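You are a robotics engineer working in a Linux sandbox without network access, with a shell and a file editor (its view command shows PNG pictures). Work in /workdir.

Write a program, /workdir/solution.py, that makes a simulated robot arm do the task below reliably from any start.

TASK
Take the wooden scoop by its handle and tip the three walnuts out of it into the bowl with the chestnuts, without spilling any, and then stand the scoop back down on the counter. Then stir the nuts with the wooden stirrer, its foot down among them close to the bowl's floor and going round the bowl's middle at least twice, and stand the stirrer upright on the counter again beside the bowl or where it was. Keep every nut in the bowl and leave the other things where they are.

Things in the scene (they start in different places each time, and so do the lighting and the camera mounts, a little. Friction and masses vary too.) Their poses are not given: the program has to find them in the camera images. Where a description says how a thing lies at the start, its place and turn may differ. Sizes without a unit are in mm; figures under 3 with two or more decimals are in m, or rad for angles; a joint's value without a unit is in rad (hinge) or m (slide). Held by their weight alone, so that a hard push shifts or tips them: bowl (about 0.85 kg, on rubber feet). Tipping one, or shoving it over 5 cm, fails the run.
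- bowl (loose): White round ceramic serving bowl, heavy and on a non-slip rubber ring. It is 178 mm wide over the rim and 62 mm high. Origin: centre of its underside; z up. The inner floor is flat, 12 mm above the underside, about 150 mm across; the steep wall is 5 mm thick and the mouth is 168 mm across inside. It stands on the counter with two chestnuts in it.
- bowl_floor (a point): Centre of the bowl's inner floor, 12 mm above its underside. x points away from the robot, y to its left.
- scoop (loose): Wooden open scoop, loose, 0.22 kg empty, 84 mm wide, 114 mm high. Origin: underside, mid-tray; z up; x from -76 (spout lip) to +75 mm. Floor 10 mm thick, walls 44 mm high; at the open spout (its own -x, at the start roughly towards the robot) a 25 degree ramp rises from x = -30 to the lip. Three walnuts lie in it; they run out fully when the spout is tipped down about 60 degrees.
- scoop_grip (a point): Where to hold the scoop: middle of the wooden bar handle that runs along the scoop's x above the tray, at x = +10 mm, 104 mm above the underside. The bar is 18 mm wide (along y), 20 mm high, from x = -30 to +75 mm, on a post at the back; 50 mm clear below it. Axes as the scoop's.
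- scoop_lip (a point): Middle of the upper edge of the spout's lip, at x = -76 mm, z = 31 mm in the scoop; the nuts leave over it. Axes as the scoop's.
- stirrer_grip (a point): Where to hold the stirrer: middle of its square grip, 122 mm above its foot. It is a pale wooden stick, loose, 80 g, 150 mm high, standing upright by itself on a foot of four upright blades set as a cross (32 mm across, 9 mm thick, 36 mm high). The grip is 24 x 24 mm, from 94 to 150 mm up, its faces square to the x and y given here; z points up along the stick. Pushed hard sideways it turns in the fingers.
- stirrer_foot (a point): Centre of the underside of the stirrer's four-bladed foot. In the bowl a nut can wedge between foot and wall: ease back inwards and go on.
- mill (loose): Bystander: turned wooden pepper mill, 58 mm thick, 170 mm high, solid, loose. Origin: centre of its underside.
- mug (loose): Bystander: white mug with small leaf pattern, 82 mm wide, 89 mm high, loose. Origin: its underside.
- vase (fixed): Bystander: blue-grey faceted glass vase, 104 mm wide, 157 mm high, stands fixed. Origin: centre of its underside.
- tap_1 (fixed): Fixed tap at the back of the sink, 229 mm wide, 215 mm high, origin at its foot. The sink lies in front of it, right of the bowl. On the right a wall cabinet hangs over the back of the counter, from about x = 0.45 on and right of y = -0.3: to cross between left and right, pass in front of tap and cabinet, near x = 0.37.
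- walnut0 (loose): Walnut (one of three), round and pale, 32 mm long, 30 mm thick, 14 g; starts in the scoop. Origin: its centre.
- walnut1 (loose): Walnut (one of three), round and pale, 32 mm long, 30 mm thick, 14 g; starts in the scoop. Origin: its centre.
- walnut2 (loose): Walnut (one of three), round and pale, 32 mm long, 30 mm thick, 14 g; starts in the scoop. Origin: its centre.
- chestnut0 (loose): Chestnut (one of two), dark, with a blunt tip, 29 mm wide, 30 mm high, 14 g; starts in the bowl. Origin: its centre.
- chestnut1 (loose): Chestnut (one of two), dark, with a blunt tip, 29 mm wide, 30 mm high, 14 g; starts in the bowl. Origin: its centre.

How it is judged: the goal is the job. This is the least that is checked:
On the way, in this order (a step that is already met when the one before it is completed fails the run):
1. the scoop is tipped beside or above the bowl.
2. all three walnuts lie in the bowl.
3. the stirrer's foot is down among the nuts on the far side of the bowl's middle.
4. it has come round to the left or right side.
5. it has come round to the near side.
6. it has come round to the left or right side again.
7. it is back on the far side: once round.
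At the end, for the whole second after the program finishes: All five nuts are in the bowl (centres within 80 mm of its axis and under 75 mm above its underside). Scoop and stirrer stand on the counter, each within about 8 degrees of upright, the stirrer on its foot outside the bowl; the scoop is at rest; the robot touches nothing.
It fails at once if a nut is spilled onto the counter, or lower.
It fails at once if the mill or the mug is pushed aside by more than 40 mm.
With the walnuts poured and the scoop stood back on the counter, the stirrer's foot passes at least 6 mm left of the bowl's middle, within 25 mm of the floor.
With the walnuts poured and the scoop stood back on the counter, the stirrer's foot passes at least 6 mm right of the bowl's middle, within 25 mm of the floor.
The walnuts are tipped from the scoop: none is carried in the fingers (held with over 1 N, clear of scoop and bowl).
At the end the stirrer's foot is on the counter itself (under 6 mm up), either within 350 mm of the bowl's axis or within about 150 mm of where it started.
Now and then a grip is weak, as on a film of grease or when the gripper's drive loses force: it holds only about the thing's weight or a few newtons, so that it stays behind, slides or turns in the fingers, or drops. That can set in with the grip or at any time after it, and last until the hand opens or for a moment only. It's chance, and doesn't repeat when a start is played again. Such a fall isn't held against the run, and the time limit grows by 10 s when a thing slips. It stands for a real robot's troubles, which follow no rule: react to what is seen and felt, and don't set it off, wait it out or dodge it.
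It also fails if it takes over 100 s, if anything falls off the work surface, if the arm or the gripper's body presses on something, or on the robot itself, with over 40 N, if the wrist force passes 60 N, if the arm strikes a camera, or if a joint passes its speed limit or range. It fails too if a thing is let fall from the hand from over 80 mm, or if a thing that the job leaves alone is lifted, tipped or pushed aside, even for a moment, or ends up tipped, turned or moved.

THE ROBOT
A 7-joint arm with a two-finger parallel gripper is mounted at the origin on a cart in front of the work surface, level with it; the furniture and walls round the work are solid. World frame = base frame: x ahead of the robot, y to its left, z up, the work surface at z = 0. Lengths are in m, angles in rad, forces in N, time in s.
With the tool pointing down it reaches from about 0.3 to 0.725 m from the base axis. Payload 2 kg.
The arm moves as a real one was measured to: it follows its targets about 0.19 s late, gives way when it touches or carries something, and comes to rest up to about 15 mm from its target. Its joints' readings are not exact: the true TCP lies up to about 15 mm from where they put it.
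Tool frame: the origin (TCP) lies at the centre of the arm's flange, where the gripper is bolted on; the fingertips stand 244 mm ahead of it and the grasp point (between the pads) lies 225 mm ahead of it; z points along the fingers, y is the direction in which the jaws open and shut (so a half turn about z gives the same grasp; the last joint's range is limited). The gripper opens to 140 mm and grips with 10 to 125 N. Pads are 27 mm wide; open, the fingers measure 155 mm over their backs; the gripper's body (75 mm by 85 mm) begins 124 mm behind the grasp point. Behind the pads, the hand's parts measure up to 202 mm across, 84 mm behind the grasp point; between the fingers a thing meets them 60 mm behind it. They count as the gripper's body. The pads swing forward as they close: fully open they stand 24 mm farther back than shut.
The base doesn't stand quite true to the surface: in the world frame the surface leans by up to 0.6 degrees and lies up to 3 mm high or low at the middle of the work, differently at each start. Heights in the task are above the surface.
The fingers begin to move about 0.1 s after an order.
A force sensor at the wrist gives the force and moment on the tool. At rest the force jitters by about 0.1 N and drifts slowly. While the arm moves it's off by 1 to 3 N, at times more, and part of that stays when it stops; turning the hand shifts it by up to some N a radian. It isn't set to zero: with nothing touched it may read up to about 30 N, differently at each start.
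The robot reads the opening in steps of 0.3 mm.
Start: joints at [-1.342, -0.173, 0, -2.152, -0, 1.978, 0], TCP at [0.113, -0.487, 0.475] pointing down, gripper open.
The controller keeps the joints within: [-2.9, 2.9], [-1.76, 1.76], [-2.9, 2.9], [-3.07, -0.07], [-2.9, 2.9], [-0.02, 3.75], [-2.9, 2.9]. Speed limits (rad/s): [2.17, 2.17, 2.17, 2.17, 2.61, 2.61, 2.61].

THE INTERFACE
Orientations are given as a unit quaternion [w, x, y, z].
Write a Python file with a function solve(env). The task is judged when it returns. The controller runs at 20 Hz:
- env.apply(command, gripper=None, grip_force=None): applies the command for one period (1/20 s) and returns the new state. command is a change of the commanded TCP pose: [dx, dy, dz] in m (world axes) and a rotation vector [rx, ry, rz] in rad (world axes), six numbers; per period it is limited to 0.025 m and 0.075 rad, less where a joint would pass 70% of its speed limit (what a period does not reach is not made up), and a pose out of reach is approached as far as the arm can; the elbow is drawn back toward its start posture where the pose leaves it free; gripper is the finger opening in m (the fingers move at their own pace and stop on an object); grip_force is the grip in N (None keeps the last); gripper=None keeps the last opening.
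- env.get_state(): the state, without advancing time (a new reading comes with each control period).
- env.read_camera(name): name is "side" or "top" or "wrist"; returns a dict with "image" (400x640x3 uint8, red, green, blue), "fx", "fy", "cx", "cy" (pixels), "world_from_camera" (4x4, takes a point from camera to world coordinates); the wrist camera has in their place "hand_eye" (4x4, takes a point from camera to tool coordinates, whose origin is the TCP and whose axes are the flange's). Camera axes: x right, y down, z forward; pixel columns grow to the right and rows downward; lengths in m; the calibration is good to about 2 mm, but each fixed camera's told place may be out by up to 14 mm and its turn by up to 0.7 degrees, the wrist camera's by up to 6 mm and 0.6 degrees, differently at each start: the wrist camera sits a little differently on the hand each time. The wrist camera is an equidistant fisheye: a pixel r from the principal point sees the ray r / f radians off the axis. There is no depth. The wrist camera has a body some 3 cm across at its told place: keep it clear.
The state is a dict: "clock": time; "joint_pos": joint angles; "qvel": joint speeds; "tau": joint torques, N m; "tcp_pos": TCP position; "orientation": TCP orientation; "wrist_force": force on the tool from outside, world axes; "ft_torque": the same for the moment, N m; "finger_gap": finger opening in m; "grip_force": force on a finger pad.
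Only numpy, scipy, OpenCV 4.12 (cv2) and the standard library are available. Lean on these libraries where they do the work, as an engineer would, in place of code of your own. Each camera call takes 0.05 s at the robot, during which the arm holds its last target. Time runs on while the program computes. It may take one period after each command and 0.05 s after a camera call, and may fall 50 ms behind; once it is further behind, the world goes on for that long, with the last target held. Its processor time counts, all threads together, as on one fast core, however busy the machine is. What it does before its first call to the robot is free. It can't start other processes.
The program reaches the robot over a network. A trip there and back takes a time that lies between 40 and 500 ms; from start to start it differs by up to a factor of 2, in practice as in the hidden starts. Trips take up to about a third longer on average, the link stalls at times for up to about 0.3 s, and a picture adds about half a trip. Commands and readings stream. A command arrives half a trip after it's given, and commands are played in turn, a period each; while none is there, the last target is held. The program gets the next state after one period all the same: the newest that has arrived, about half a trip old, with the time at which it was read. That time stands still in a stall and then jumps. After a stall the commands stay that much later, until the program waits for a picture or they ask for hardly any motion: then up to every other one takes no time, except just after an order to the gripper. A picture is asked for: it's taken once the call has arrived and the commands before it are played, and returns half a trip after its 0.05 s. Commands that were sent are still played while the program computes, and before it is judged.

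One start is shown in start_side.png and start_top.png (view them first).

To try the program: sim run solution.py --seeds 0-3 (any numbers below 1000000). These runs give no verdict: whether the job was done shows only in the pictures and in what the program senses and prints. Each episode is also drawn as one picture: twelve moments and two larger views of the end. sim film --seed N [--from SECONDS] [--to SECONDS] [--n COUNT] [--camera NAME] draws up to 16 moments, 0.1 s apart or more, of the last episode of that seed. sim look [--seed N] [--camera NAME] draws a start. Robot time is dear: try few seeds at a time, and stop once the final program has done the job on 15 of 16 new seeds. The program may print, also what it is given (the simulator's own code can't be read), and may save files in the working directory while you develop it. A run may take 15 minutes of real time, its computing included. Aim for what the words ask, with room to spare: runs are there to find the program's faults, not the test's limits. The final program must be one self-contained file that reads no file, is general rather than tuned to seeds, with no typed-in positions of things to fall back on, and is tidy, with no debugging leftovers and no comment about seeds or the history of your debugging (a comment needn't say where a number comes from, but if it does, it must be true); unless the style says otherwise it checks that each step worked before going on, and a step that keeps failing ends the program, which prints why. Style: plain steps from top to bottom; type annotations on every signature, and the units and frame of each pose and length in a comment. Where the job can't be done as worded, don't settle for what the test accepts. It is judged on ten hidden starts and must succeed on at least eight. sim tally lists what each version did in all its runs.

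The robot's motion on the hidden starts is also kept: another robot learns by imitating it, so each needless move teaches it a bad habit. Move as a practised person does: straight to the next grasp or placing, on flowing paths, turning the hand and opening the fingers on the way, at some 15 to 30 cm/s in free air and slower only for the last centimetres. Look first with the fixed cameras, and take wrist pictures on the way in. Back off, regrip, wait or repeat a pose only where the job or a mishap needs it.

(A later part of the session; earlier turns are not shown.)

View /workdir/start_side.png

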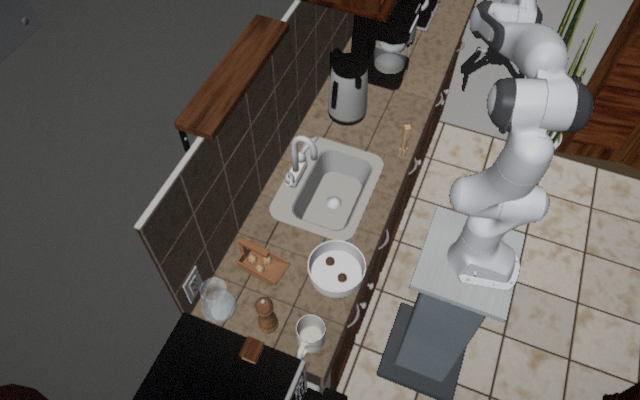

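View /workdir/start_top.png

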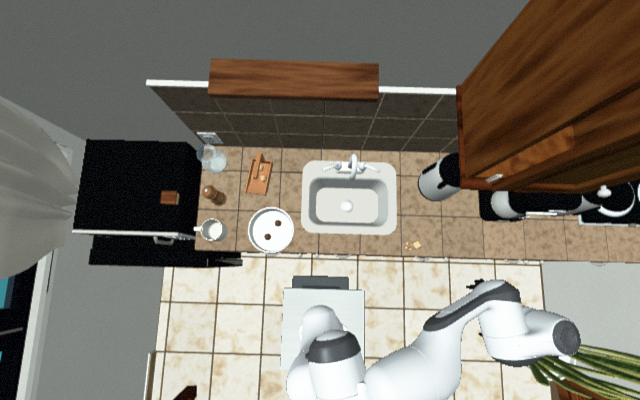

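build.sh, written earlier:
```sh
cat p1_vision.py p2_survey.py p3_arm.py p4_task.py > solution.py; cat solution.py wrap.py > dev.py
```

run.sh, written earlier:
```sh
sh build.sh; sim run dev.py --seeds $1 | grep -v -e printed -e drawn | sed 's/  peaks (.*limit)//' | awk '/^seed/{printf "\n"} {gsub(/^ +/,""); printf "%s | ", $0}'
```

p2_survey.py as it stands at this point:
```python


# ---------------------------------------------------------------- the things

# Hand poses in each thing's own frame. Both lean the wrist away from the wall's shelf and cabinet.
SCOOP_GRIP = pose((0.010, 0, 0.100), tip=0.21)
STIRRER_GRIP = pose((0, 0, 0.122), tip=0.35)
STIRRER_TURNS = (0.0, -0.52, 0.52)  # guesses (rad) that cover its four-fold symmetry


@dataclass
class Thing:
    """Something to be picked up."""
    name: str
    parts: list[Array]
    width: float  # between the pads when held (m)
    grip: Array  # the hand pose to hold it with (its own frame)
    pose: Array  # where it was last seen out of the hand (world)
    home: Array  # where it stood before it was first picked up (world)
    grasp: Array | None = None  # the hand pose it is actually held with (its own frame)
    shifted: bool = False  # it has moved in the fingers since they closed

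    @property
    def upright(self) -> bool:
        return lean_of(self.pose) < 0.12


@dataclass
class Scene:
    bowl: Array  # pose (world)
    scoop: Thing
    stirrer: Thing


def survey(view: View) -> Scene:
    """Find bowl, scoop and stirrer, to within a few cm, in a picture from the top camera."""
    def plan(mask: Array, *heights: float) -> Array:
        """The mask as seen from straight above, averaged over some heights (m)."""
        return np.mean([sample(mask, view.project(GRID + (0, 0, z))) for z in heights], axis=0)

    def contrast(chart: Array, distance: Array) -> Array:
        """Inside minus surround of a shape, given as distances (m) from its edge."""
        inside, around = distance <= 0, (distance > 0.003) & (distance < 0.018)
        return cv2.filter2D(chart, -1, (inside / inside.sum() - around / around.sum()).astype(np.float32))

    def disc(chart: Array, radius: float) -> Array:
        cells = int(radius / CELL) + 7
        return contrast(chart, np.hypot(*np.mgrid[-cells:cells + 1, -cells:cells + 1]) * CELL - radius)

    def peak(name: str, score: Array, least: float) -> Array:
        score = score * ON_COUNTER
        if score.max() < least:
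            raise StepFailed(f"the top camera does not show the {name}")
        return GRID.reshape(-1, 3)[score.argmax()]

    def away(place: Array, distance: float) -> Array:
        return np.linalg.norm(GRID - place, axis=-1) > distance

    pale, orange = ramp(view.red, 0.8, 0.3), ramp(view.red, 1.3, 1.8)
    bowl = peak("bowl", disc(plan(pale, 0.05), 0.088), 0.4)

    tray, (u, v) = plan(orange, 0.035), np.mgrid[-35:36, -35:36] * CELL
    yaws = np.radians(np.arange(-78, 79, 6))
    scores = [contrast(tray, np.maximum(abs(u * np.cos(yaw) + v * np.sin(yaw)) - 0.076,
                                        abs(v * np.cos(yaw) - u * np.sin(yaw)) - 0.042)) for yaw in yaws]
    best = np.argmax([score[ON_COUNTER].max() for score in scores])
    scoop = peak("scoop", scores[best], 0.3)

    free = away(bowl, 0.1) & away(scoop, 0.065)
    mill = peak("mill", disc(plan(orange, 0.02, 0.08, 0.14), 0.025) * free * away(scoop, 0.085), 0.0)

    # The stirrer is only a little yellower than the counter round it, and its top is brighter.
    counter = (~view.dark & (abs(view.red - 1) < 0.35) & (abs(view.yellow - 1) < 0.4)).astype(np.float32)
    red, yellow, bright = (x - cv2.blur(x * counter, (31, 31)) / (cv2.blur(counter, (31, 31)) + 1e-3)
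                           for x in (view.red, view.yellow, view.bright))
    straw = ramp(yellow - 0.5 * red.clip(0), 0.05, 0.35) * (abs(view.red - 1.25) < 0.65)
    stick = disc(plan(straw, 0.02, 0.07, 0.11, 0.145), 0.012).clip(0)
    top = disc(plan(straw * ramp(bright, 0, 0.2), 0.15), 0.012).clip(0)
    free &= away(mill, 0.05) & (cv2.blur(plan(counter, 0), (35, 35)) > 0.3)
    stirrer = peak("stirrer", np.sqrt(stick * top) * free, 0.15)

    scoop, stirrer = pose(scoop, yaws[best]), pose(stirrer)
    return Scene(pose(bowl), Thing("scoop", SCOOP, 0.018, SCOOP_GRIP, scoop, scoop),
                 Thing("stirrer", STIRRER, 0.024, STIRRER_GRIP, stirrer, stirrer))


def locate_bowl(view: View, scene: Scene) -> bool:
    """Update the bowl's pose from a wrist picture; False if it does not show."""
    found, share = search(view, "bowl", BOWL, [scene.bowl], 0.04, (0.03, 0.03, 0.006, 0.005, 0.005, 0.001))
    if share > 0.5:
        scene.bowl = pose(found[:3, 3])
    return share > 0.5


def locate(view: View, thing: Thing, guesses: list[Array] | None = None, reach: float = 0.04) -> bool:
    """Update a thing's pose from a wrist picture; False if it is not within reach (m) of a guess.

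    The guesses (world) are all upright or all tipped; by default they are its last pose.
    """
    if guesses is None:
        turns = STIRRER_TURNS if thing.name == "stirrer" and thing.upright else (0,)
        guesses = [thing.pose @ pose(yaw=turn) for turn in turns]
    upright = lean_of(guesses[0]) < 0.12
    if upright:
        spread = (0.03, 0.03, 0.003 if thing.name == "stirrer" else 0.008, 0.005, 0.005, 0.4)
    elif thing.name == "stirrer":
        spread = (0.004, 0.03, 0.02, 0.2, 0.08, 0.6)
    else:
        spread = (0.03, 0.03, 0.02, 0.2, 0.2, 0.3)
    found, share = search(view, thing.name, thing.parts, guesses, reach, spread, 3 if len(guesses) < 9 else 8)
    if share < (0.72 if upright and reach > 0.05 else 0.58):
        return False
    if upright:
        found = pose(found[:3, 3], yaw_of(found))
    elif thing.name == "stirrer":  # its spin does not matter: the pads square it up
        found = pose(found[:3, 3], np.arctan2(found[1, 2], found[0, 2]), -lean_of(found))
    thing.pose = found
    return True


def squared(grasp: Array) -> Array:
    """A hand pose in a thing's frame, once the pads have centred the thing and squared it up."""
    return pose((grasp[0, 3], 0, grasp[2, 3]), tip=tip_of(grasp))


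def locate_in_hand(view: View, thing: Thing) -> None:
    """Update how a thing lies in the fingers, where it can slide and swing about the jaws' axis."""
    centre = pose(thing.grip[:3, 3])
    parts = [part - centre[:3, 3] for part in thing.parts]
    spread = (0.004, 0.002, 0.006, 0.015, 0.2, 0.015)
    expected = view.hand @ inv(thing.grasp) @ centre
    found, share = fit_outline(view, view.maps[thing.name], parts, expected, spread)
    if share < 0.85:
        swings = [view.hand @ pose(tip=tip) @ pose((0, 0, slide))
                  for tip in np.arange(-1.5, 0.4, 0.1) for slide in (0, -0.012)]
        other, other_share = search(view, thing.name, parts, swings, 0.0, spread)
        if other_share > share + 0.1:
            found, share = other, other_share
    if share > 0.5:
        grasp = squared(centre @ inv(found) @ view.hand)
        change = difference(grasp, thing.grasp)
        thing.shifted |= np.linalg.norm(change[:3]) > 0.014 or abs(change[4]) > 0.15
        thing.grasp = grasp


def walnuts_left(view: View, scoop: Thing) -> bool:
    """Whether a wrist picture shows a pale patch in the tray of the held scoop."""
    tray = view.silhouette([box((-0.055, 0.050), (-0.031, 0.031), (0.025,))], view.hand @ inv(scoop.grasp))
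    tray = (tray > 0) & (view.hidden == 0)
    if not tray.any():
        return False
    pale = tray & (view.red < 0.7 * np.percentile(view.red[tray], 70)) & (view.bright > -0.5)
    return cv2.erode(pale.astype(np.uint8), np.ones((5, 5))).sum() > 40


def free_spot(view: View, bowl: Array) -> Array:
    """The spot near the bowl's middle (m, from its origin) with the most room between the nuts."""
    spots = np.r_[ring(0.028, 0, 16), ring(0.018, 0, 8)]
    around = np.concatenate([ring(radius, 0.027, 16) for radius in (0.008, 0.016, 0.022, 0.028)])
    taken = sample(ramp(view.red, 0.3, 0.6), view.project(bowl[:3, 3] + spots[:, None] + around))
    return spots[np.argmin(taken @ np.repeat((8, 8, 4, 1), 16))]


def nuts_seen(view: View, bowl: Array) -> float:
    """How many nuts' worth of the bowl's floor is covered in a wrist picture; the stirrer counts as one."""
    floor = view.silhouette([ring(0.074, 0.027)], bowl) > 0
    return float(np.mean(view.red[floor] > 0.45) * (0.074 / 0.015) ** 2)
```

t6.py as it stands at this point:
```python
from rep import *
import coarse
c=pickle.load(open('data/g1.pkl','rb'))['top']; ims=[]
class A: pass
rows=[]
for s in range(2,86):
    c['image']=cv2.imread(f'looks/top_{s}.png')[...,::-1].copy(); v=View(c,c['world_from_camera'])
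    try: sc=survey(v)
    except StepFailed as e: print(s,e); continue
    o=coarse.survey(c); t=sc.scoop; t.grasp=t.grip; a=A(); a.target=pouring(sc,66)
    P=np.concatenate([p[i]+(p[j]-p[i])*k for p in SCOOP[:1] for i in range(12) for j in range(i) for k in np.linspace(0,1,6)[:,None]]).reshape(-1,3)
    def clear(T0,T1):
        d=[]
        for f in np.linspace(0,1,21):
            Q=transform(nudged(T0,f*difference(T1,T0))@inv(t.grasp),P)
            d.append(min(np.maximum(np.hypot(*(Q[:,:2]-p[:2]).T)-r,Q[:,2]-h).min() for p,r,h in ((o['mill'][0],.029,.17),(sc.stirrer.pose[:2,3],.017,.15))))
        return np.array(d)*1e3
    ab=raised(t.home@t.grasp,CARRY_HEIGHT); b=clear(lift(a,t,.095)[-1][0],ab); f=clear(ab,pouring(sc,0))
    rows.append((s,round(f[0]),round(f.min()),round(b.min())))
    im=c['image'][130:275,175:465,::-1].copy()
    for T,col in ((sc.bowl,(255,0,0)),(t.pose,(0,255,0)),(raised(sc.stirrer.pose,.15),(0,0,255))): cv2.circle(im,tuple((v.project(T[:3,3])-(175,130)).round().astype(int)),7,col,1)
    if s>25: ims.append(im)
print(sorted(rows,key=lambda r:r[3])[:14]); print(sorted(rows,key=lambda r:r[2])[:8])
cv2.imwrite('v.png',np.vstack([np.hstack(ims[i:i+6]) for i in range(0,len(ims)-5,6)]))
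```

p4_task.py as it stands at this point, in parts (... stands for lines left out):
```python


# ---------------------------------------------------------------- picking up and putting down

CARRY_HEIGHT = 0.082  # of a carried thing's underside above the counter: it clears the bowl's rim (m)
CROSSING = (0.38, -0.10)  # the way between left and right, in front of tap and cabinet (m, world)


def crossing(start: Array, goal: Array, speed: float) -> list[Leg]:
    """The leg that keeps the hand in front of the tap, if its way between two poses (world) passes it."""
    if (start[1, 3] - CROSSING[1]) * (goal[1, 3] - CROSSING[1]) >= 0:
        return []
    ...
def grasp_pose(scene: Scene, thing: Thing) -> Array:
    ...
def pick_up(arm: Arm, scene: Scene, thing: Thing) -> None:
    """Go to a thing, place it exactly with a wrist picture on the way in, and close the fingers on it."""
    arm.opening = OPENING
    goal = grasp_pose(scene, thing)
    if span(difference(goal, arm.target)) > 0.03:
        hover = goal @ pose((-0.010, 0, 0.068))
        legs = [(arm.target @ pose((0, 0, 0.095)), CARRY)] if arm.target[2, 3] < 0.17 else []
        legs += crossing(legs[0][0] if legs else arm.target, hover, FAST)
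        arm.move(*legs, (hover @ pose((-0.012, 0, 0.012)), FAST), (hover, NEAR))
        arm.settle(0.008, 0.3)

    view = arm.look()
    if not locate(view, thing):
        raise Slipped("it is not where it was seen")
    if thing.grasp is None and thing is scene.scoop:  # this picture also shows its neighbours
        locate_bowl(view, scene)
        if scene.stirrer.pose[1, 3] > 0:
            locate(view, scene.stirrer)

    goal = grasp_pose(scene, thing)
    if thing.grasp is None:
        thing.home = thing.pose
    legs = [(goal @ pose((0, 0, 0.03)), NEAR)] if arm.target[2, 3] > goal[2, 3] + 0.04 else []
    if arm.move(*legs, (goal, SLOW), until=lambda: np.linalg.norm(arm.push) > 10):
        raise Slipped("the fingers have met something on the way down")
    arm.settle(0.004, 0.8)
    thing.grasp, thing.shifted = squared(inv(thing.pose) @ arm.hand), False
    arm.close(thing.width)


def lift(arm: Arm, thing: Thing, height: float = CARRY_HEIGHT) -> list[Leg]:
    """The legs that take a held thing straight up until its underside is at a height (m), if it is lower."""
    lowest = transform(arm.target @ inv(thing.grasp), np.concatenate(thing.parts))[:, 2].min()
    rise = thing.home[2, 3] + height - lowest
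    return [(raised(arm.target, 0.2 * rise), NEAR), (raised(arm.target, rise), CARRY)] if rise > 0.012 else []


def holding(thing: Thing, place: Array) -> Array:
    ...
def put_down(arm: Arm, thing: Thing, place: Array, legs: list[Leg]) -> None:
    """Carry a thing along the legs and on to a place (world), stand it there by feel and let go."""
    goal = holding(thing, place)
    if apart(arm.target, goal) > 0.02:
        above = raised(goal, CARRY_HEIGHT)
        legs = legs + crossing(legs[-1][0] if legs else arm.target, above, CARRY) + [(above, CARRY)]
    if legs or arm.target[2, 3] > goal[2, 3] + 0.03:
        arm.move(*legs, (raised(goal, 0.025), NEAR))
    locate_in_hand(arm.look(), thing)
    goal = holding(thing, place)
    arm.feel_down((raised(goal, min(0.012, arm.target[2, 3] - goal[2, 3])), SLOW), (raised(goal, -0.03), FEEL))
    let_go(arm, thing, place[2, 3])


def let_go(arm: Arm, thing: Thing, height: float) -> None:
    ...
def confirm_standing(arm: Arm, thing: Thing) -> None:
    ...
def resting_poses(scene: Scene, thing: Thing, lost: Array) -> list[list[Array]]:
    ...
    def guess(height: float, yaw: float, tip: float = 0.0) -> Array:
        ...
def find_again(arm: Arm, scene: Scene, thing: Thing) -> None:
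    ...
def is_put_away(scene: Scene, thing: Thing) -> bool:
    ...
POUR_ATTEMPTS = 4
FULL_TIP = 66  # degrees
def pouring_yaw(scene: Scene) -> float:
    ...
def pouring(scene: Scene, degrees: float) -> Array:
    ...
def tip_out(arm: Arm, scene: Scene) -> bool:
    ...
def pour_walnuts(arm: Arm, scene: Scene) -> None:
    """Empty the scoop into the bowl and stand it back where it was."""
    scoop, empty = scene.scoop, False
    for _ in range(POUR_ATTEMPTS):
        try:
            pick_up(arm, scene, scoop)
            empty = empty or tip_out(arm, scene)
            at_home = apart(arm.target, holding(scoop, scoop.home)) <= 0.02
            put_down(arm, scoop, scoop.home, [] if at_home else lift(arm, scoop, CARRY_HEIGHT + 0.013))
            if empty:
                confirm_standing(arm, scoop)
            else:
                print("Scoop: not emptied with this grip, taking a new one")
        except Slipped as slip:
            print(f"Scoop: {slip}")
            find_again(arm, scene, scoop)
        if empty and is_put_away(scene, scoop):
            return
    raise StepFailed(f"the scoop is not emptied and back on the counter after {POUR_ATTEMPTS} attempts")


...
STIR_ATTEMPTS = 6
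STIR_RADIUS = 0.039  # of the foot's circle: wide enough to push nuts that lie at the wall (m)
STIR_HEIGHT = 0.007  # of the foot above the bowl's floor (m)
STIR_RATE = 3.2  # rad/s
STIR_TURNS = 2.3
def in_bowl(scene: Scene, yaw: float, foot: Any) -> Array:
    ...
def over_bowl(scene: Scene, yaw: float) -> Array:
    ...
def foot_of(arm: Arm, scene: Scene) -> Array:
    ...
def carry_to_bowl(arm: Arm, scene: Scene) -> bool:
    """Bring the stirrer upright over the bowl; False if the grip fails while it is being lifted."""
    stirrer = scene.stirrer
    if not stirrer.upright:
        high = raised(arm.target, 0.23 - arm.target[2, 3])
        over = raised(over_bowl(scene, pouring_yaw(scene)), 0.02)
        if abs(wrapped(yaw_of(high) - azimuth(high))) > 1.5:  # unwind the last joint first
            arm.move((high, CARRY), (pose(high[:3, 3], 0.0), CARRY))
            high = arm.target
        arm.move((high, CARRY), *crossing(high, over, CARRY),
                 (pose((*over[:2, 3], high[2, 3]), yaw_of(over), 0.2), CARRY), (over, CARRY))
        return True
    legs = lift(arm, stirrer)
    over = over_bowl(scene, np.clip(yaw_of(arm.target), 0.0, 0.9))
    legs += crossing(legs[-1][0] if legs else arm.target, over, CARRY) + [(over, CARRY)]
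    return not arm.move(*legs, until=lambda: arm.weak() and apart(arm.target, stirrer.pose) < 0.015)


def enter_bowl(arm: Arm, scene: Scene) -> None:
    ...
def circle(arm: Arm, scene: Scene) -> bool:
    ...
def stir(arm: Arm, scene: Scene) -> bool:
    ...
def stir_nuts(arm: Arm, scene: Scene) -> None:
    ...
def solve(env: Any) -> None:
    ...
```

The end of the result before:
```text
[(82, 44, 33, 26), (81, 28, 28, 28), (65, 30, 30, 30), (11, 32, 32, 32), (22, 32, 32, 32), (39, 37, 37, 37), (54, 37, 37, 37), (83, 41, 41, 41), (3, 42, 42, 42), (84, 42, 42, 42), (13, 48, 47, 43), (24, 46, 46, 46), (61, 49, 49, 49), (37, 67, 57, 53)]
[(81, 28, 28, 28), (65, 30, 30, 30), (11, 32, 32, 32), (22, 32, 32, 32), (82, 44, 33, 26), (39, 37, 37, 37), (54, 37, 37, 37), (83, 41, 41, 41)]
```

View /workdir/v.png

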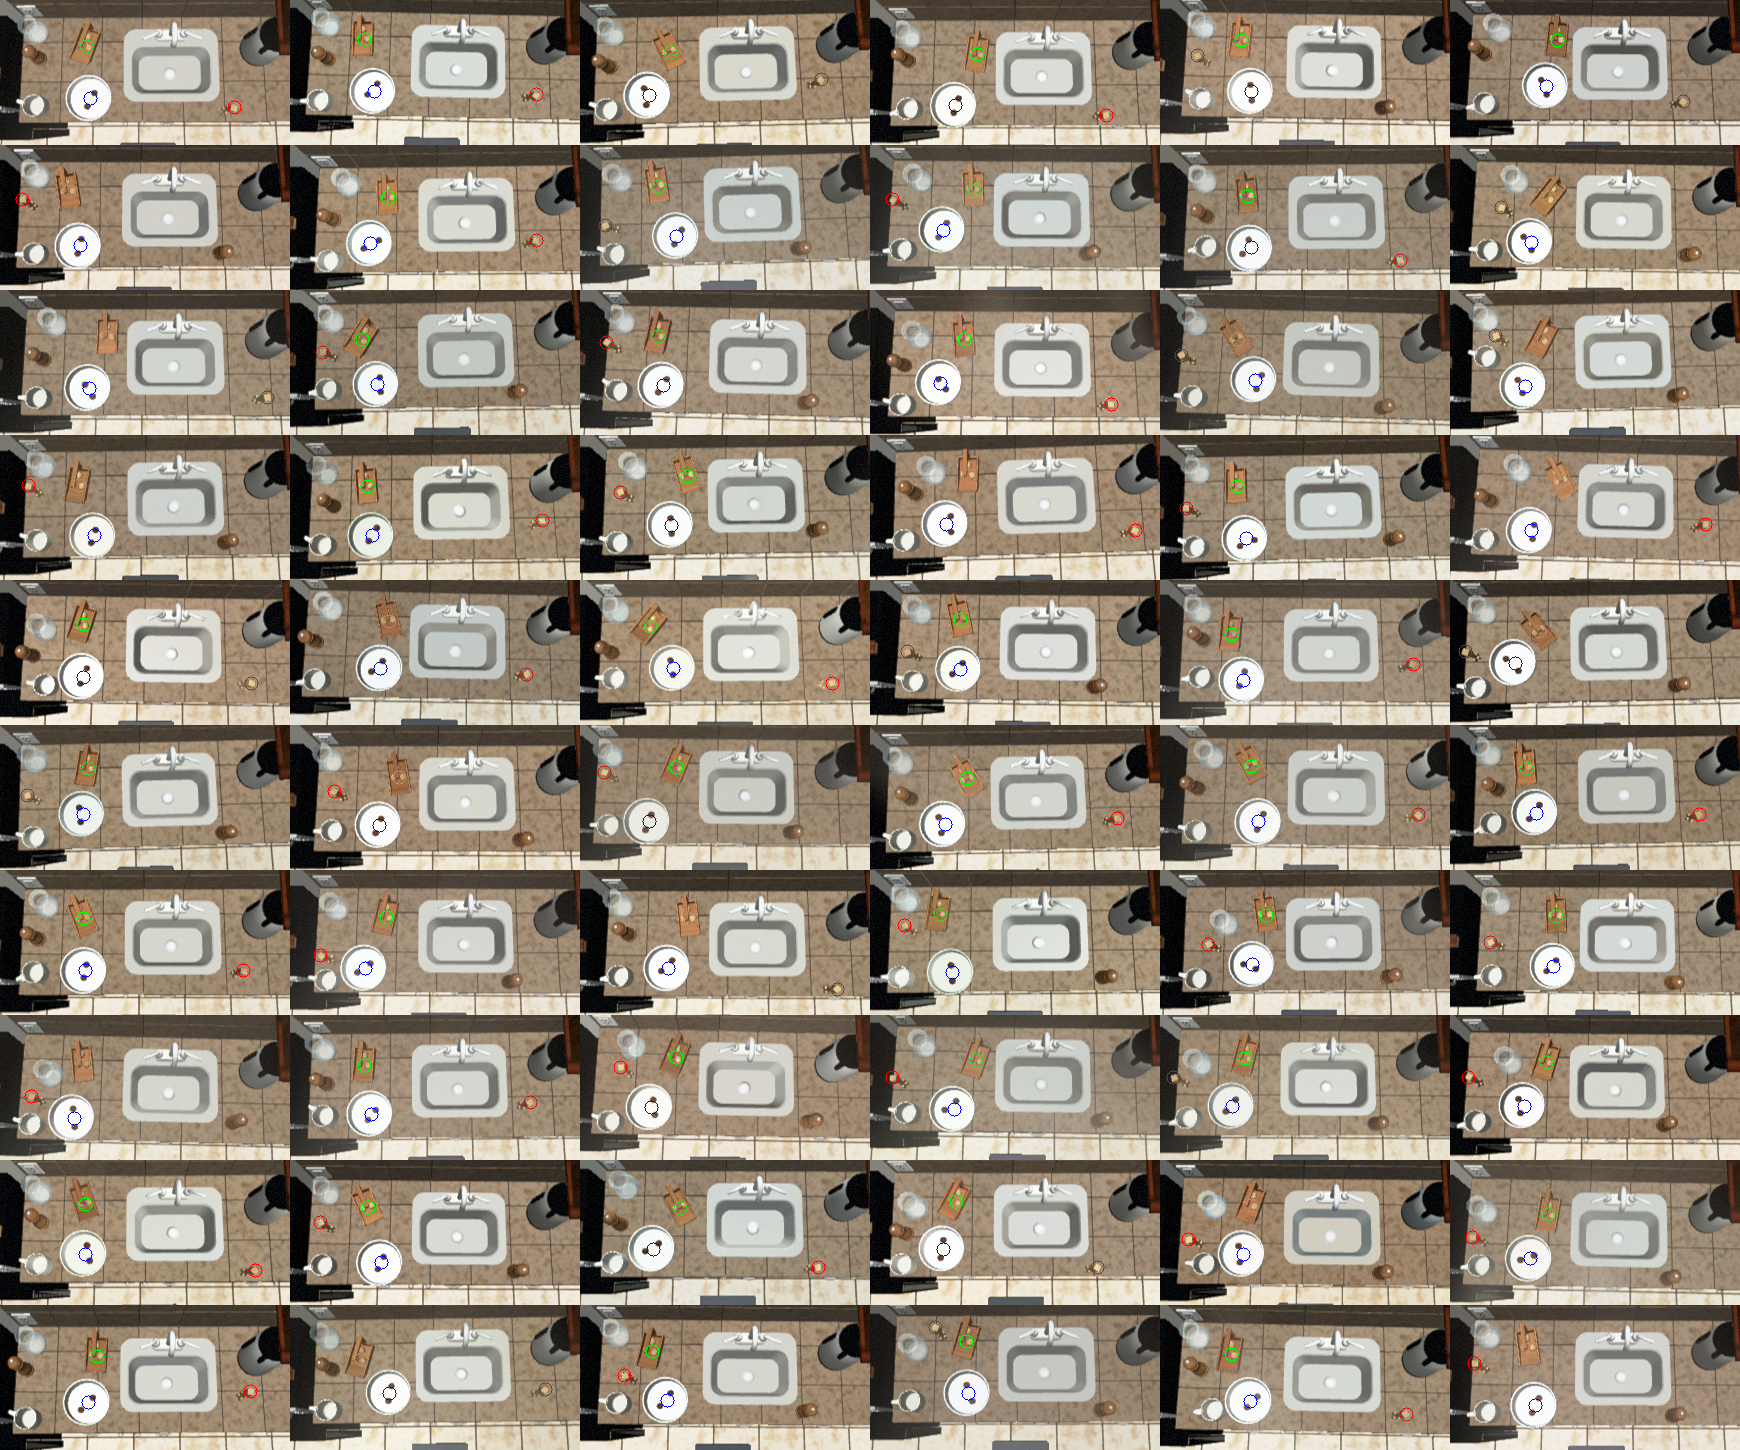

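```bash
cd /workdir; python3 - <<'E'
def sub(f,a,b):
    s=open(f).read(); assert a in s,a; open(f,'w').write(s.replace(a,b))
sub('p2_survey.py','''    stirrer: Thing

''','''    stirrer: Thing
    bystanders: list[Bystander]

''')
sub('p2_survey.py','''@dataclass
class Scene:
''','''@dataclass
class Bystander:
    """Something round to keep clear of."""
    place: Array  # centre of its underside (m, world)
    radius: float  # m
    height: float  # m


@dataclass
class Scene:
    """All that is known about the things on the counter."""
''')
sub('p2_survey.py','''
    # The stirrer is only''','''    # Mug and vase are the two small pale things left of the sink; the mug is the brighter.
    jars = disc(plan(pale, 0.02, 0.05, 0.085), 0.044) * away(bowl, 0.115) * (GRID[..., 1] > bowl[1])
    first = peak("mug", jars, 0.0)
    vase, mug = sorted((first, peak("vase", jars * away(first, 0.085), 0.0)),
                       key=lambda jar: plan(view.bright, 0.02)[~away(jar, 0.025)].mean())
    bystanders = [Bystander(mill, 0.029, 0.170), Bystander(mug, 0.041, 0.089), Bystander(vase, 0.052, 0.157)]

    # The stirrer is only''')
sub('p2_survey.py','stirrer, stirrer))','stirrer, stirrer), bystanders)')
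sub('p2_survey.py','Find bowl, scoop and stirrer, to','Find the things, to')
s=open('t6.py').read()
s=s.replace("((o['mill'][0],.029,.17),(sc.stirrer.pose[:2,3],.017,.15))","[(b.place,b.radius,b.height) for b in sc.bystanders]+[(sc.stirrer.pose[:2,3],.017,.15)]").replace("o=coarse.survey(c); ","")
s=s.replace("    im=c[","""    L=np.linspace(sc.stirrer.pose[:2,3],over_bowl(sc,.4)[:2,3] if setattr(sc.stirrer,'grasp',sc.stirrer.grip) is None else 0,30)
    if L[0,1]>0: st.append((s,[(round(np.linalg.norm(L[0]-b.place[:2])*1e3),round((np.linalg.norm(L-b.place[:2],axis=1).min()-b.radius-.016)*1e3)) for b in sc.bystanders[1:]]))
    im=c[""").replace("rows=[]","rows=[];st=[]").replace("((sc.bowl,(255,0,0)),(t.pose,(0,255,0)),(raised(sc.stirrer.pose,.15),(0,0,255)))","zip([pose(b.place) for b in sc.bystanders],((255,0,0),(0,255,0),(0,0,255)))")+"\nprint(st)"
open('t6.py','w').write(s)
E
sh build.sh; python3 t6.py
```

View /workdir/v.png

```text
[(22, -2, -2, -2), (32, 8, 8, 8), (47, 35, 30, 17), (62, 17, 17, 17), (68, 28, 26, 17), (21, 19, 19, 19), (9, 22, 22, 22), (49, 42, 40, 22), (65, 23, 23, 23), (73, 30, 28, 23), (50, 26, 26, 26), (60, 26, 26, 26), (82, 37, 33, 26), (54, 27, 27, 27)]
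[(22, -2, -2, -2), (32, 8, 8, 8), (62, 17, 17, 17), (21, 19, 19, 19), (9, 22, 22, 22), (65, 23, 23, 23), (50, 26, 26, 26), (60, 26, 26, 26)]
[(2, [(187, 81), (116, 48)]), (3, [(102, 41), (198, 130)]), (5, [(203, 87), (100, 32)]), (6, [(154, 52), (107, 39)]), (8, [(173, 75), (92, 24)]), (9, [(118, 40), (162, 94)]), (20, [(186, 88), (122, 54)]), (21, [(135, 63), (144, 76)]), (24, [(178, 83), (110, 42)]), (25, [(122, 65), (216, 148)]), (30, [(153, 68), (129, 61)]), (32, [(194, 67), (111, 43)]), (34, [(97, 35), (191, 123)]), (35, [(178, 76), (121, 53)]), (37, [(165, 86), (122, 54)]), (39, [(129, 51), (138, 70)]), (40, [(173, 57), (105, 37)]), (42, [(149, 71), (140, 72)]), (43, [(85, 22), (101, 33)]), (44, [(196, 81), (97, 29)]), (46, [(182, 103), (113, 45)]), (48, [(139, 55), (156, 88)]), (53, [(102, 37), (169, 101)]), (55, [(127, 59), (172, 104)]), (56, [(147, 76), (153, 85)]), (57, [(143, 65), (141, 73)]), (58, [(189, 64), (87, 19)]), (63, [(84, 22), (197, 129)]), (65, [(187, 91), (112, 44)]), (66, [(138, 81), (99, 31)]), (67, [(115, 52), (168, 100)]), (68, [(98, 35), (106, 38)]), (70, [(201, 95), (99, 31)]), (71, [(124, 31), (167, 99)]), (72, [(144, 50), (98, 25)]), (73, [(156, 73), (148, 61)]), (75, [(150, 69), (129, 61)]), (78, [(87, 10), (157, 87)]), (79, [(99, 30), (112, 44)]), (82, [(105, 47), (183, 115)]), (83, [(287, 150), (112, 41)]), (85, [(176, 65), (122, 54)])]
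```

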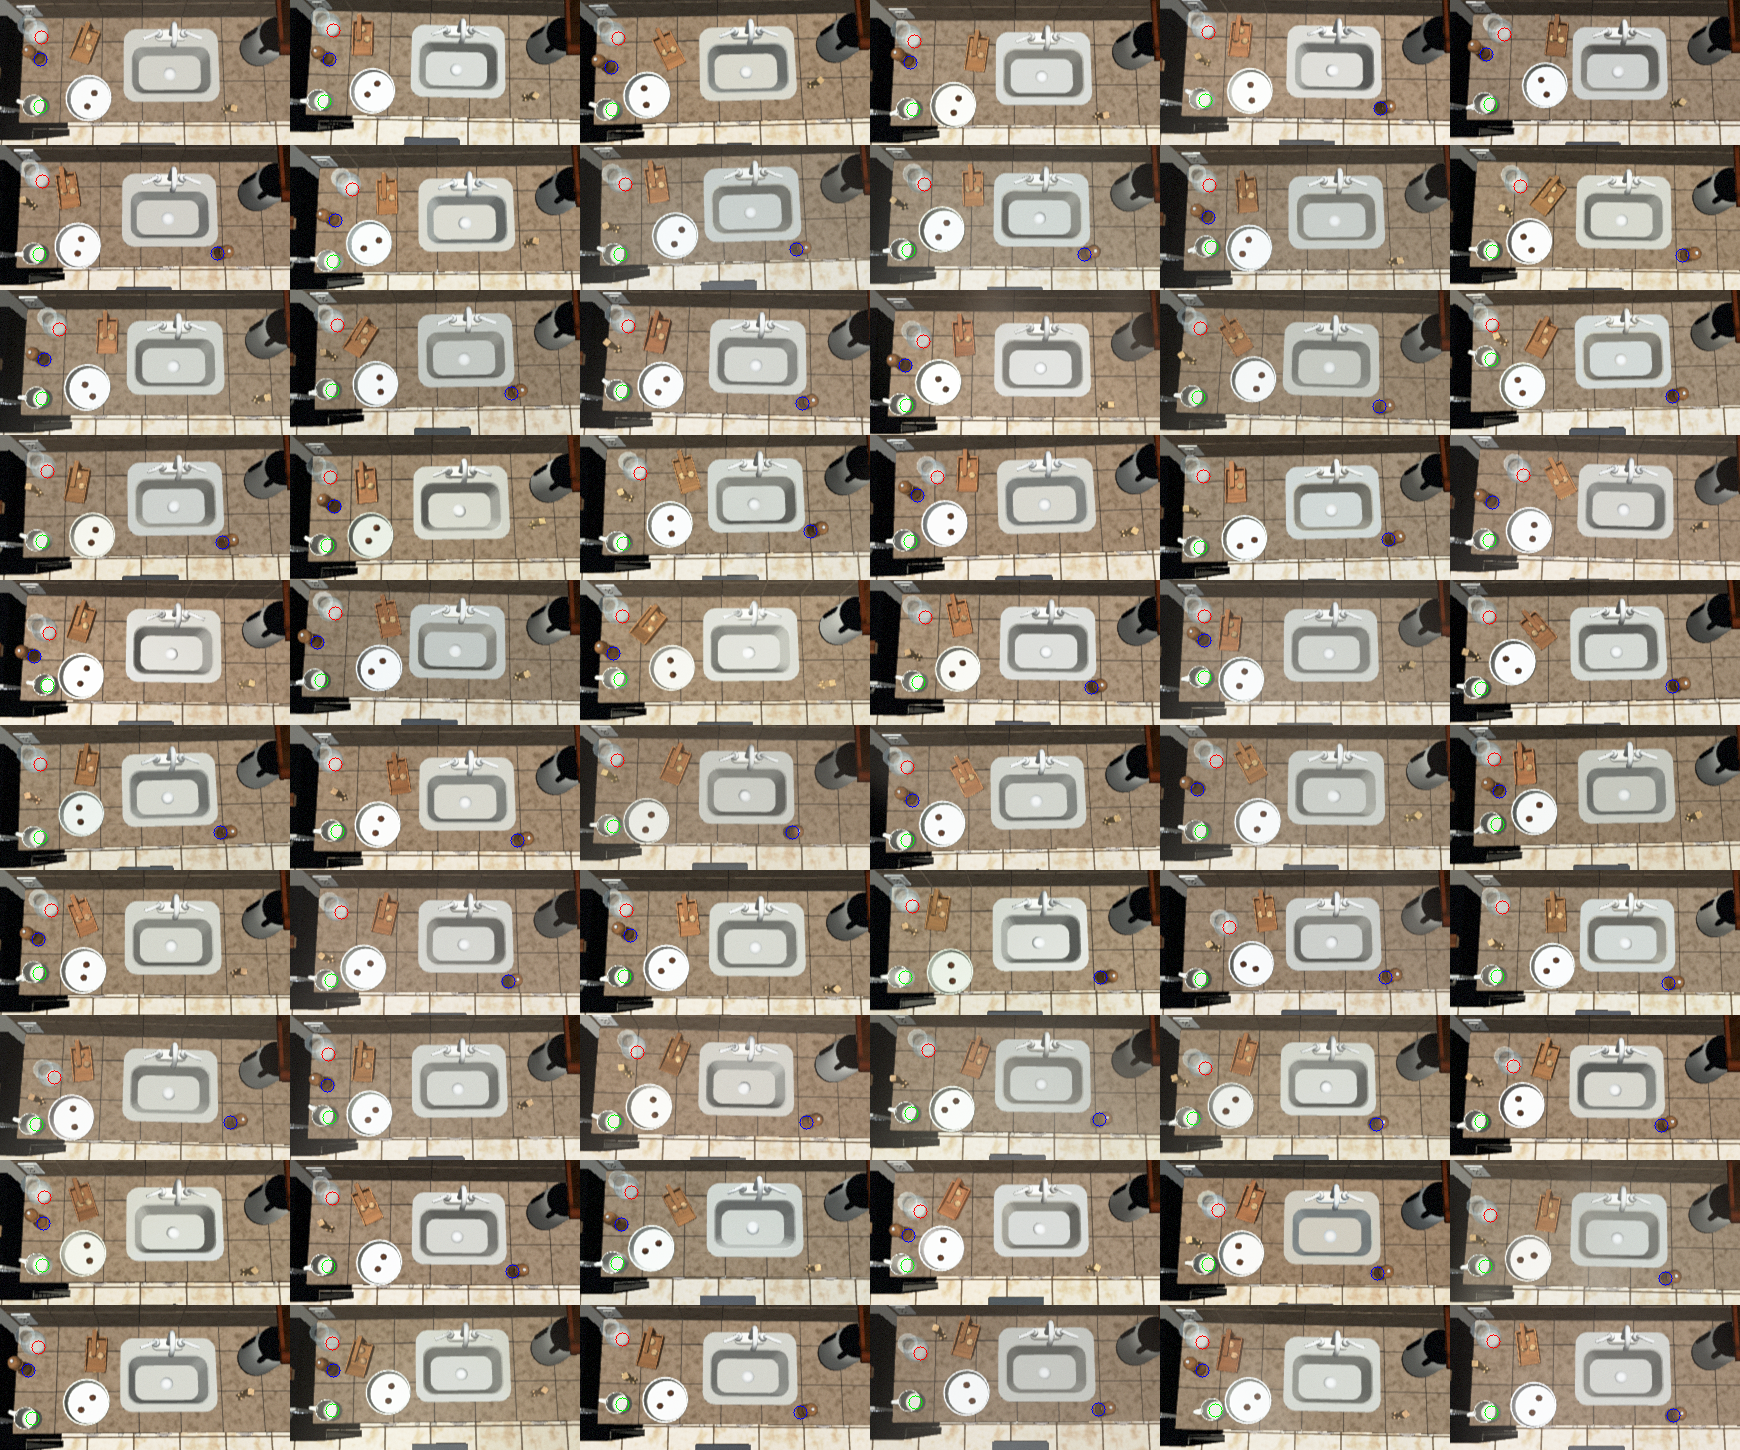

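```bash
cd /workdir; python3 - <<'E'
def sub(f,a,b):
    s=open(f).read(); assert a in s,a; open(f,'w').write(s.replace(a,b))
s=open('p2_survey.py').read()
a=s.index('@dataclass\nclass Bystander'); b=s.index('@dataclass\nclass Scene')
s=s[:a]+s[b:]
s=s.replace("    bystanders: list[Bystander]\n","")
s=s.replace("    bystanders = [Bystander(mill, 0.029, 0.170), Bystander(mug, 0.041, 0.089), Bystander(vase, 0.052, 0.157)]\n","")
a=s.index("    scoop, stirrer = pose(scoop"); b=s.index("def locate_bowl")
s=s[:a]+'''    # It is carried over any bystander that it would pass closely on its way to the bowl.
    stirrer_height = CARRY_HEIGHT
    for place, radius, height in ((mill, 0.029, 0.170), (mug, 0.041, 0.089), (vase, 0.052, 0.157)):  # m
        gaps = np.linalg.norm(np.linspace(stirrer, bowl, 40) - place, axis=1) - radius
        if gaps.min() < min(0.045, gaps[0] - 0.003):
            stirrer_height = max(stirrer_height, height + 0.02)

    scoop, stirrer = pose(scoop, yaws[best]), pose(stirrer)
    return Scene(pose(bowl), Thing("scoop", SCOOP, 0.018, SCOOP_GRIP, CARRY_HEIGHT, scoop, scoop),
                 Thing("stirrer", STIRRER, 0.024, STIRRER_GRIP, stirrer_height, stirrer, stirrer))


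'''+s[b:]
s=s.replace("    pose: Array  # where it was last","    carry_height: float  # of its underside above the counter (m)\n    pose: Array  # where it was last")
s=s.replace("STIRRER_TURNS = (","CARRY_HEIGHT = 0.082  # of a thing's underside above the counter, to clear the bowl's rim (m)\nSTIRRER_TURNS = (")
s=s.replace('''0.085), 0.0)
    # Mug''','''0.085), 0.0)

    # Mug''')
open('p2_survey.py','w').write(s)
sub('p4_task.py',"CARRY_HEIGHT = 0.082  # of a carried thing's underside above the counter: it clears the bowl's rim (m)\n","")
sub('p4_task.py','''height: float = CARRY_HEIGHT) -> list[Leg]:
    """The legs that take a held thing straight up until its underside is at a height (m), if it is lower."""''','''extra: float = 0.0) -> list[Leg]:
    """The legs that take a held thing straight up to its carrying height plus some extra (m), if it is lower."""''')
sub('p4_task.py',"+ height - lowest","+ thing.carry_height + extra - lowest")
sub('p4_task.py',"raised(goal, CARRY_HEIGHT)","raised(goal, thing.carry_height)")
sub('p4_task.py',"lift(arm, scoop, CARRY_HEIGHT + 0.013)","lift(arm, scoop, 0.013)")
sub('p4_task.py','''    legs += crossing(legs[-1][0] if legs else arm.target, over, CARRY) + [(over, CARRY)]
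''','''    legs += crossing(legs[-1][0] if legs else arm.target, over, CARRY)
    if stirrer.carry_height > CARRY_HEIGHT:
        legs.append((raised(over, stirrer.carry_height - CARRY_HEIGHT), CARRY))
    legs.append((over, CARRY))
''')
sub('p4_task.py',"pose((0, 0, 0.095))","pose((0, 0, 0.11))")
sub('p4_task.py',"pose((-0.012, 0, 0.012))","pose((-0.012, 0, 0.02))")
E
sed -i "s/^INJECT = .*/INJECT = {}/" wrap.py; for s in 22 32 43 66 78 83; do sh run.sh $s; done; sim tally | tail -3
```

```text

seed 22: ran (43.39 s, 0.49 s of it while the program computed) | : {'wrist_N': 9.66, 'joint_speed': 0.7} | data/r60131.pkl | 0.6 stirrer True [329 -297 -1 y-6 t-0] 0.98 | 5.0 scoop True [602 325 -1 y20 t0] 0.99 | 5.0 bowl [391 249 -2 y-0 t0] 1.0 nuts 1.5 | 7.2 picked [7 0 103 y0 t12] | 9.5 held [14 0 106 y0 t12]  | 12.3 held [16 0 104 y0 t10]  | 15.3 held [15 0 103 y0 t12]  | 17.1 scoop True [603 326 -2 y20 t0] 0.9 | 21.1 stirrer True [338 -295 -1 y-2 t-0] 0.94 | 23.1 picked [-3 0 122 y0 t20] | 26.9 held [-1 0 125 y0 t22]  | 26.9 bowl [390 248 3 y-0 t0] 0.94 nuts 7.6 | 29.0 floor [15. 29.  6.] | 34.2 circle True | 35.5 held [-1 0 125 y0 t22]  | 38.8 held [-0 0 126 y0 t22]  | 42.0 stirrer True [342 -299 0 y4 t0] 0.94 | Done: walnuts poured, nuts stirred, scoop and stirrer standing. | dips [] q4min -2.88 q7max 2.67 | 1 run | 
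seed 32: ran (44.86 s, 0.6 s of it while the program computed) | : {'wrist_N': 12.71, 'joint_speed': 0.7} | data/r60037.pkl | 4.8 scoop True [608 320 4 y9 t0] 0.95 | 4.8 bowl [379 271 0 y-0 t0] 1.0 nuts 1.1 | 4.9 stirrer True [546 465 1 y7 t0] 0.82 | 6.9 picked [7 0 101 y0 t12] | 7.5 held [12 0 103 y0 t11]  | NO TOUCH | Scoop: not emptied with this grip, taking a new one | 9.9 scoop True [608 321 3 y9 t0] 0.93 | 12.0 picked [20 0 97 y0 t12] | 14.1 held [15 0 99 y0 t10]  | 16.9 held [16 0 98 y0 t9]  | 19.7 held [15 0 97 y0 t11]  | 22.0 scoop True [614 322 2 y9 t0] 0.94 | 24.3 stirrer True [550 464 -2 y-2 t-0] 0.94 | 26.1 picked [-3 0 123 y0 t20] | 28.8 held [-0 0 125 y0 t20]  | 28.8 bowl [382 275 4 y-0 t0] 0.93 nuts 7.1 | 31.0 floor [-16. -20.   4.] | 36.2 circle True | 37.7 held [1 0 124 y0 t20]  | 39.9 held [3 0 124 y0 t20]  | 43.5 stirrer True [557 466 -5 y5 t0] 0.97 | Done: walnuts poured, nuts stirred, scoop and stirrer standing. | dips [(7.1, 20, 17.4), (7.5, 8, 17.7)] q4min -2.80 q7max 2.64 | 1 run | 
seed 43: ran (39.56 s, 0.49 s of it while the program computed) | : {'wrist_N': 9.47, 'joint_speed': 0.64} | data/r75529.pkl | 4.7 scoop True [587 236 5 y-27 t-0] 0.95 | 4.7 bowl [394 308 0 y-0 t0] 1.0 nuts 1.4 | 4.8 stirrer True [578 391 -2 y22 t0] 0.96 | 6.7 picked [7 0 100 y0 t11] | 8.5 held [13 0 103 y0 t10]  | 11.4 held [16 0 101 y0 t9]  | 13.9 held [15 0 101 y0 t10]  | 15.9 scoop True [590 240 3 y-27 t-0] 0.94 | 18.7 stirrer True [579 391 -2 y27 t0] 0.99 | 21.1 picked [-1 0 127 y0 t20] | 23.9 held [0 0 126 y0 t21]  | 23.9 bowl [395 310 7 y-0 t0] 0.93 nuts 7.6 | 26.2 floor [-6. 28.  1.] | 31.3 circle True | 32.6 held [3 0 123 y0 t20]  | 34.9 held [5 0 122 y0 t20]  | 38.2 stirrer True [585 394 -3 y25 t0] 1.0 | Done: walnuts poured, nuts stirred, scoop and stirrer standing. | dips [] q4min -2.80 q7max 2.61 | 1 run | 
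seed 66: ran (36.98 s, 0.59 s of it while the program computed) | : {'wrist_N': 10.93, 'joint_speed': 0.7} | data/r95279.pkl | 4.5 scoop True [613 184 5 y8 t0] 0.96 | 4.5 bowl [403 235 1 y-0 t0] 1.0 nuts 1.9 | 4.5 stirrer True [471 383 1 y36 t0] 0.95 | 6.2 picked [7 0 101 y0 t12] | 8.2 held [9 0 105 y0 t11]  | 11.2 held [11 0 103 y0 t9]  | 13.9 held [12 0 102 y0 t10]  | 15.7 scoop True [617 186 1 y7 t0] 0.95 | 18.2 stirrer True [474 384 -1 y39 t0] 0.94 | 19.9 picked [-3 0 122 y0 t20] | 22.1 held [1 0 125 y0 t20]  | 22.1 bowl [404 236 3 y-0 t0] 0.94 nuts 5.8 | 24.1 floor [-22.   4.   5.] | 29.4 circle True | 30.9 held [2 0 123 y0 t19]  | 32.7 held [3 0 122 y0 t20]  | 35.6 stirrer True [480 388 -3 y36 t0] 0.91 | Done: walnuts poured, nuts stirred, scoop and stirrer standing. | dips [] q4min -2.92 q7max 2.66 | 1 run | 
seed 78: ran (45.21 s, 0.97 s of it while the program computed) | : {'wrist_N': 8.36, 'joint_speed': 0.69} | data/r36767.pkl | 4.3 scoop True [622 235 3 y-18 t-0] 0.96 | 4.4 bowl [416 262 -1 y-0 t0] 1.0 nuts 1.6 | 4.4 stirrer False [462 442 0 y-0 t0] 0.0 | 6.3 picked [10 0 102 y0 t12] | 8.1 held [13 0 103 y0 t11]  | 10.9 held [16 0 102 y0 t9]  | 13.5 held [15 0 101 y0 t11]  | 15.2 scoop True [626 237 3 y-17 t-0] 0.97 | 17.7 stirrer True [461 443 -1 y14 t0] 0.91 | 20.1 picked [-3 0 124 y0 t20] | 21.5 held [2 0 130 y0 t22]  | Stirrer: taking a new grip | 23.1 stirrer True [455 442 3 y14 t0] 0.73 | 24.8 picked [4 0 123 y0 t21] | 25.3 held [4 0 121 y0 t19]  | Stirrer: taking a new grip | 27.3 stirrer True [452 440 2 y14 t0] 0.7 | 28.2 picked [3 0 123 y0 t19] | 30.4 held [0 0 121 y0 t18]  | 30.4 bowl [417 266 5 y-0 t0] 0.93 nuts 6.4 | 32.4 floor [-19.  24.   8.] | 37.4 circle True | 38.7 held [-0 0 122 y0 t18]  | 41.0 held [0 0 122 y0 t19]  | 43.8 stirrer True [467 445 -2 y21 t0] 0.73 | Done: walnuts poured, nuts stirred, scoop and stirrer standing. | dips [(20.6, 36, 23.4), (20.6, 9, 23.7), (25.0, 63, 22.8), (25.1, 11, 23.7)] q4min -2.76 q7max 2.62 | 1 run |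 
seed 83: ran (41.65 s, 0.68 s of it while the program computed) | : {'wrist_N': 8.0, 'joint_speed': 0.69} | data/r87325.pkl | 4.3 scoop True [628 230 6 y-15 t-0] 0.96 | 4.3 bowl [410 219 -0 y-0 t0] 1.0 nuts 2.1 | 4.4 stirrer True [648 328 -1 y-17 t-0] 0.96 | 6.1 picked [11 0 101 y0 t12] | 7.8 held [13 0 102 y0 t11]  | 10.8 held [14 0 101 y0 t10]  | 13.4 held [14 0 101 y0 t10]  | 15.2 scoop True [632 232 5 y-14 t-0] 0.97 | 17.1 stirrer True [650 326 -0 y-12 t-0] 0.9 | 19.3 picked [-1 0 126 y0 t20] | 19.9 held [2 0 123 y0 t20]  | NO TOUCH | Stirrer: taking a new grip | 22.3 stirrer True [650 324 1 y-8 t-0] 0.79 | 24.5 picked [3 0 119 y0 t21] | 27.2 held [2 0 119 y0 t20]  | 27.2 bowl [413 225 5 y-0 t0] 0.93 nuts 7.1 | 29.2 floor [-6. 26.  7.] | 34.2 circle True | 35.4 held [3 0 119 y0 t20]  | 37.6 held [3 0 118 y0 t20]  | 40.3 stirrer True [657 328 0 y-13 t-0] 0.84 | Done: walnuts poured, nuts stirred, scoop and stirrer standing. | dips [(19.6, 15, 23.7), (20.0, 3, 24.0)] q4min -2.83 q7max 2.66 | 1 run | version 6, dev.py: 5 runs, on seeds 16-20; peak wrist force 21 N, highest fall 56 mm, largest shift of a thing to be left alone 1 mm
version 7, dev.py: 6 runs, on seeds 22,32,43,66,78,83; peak wrist force 13 N, highest fall 54 mm, largest shift of a thing to be left alone 0 mm
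The program as it stands hasn't run.
```

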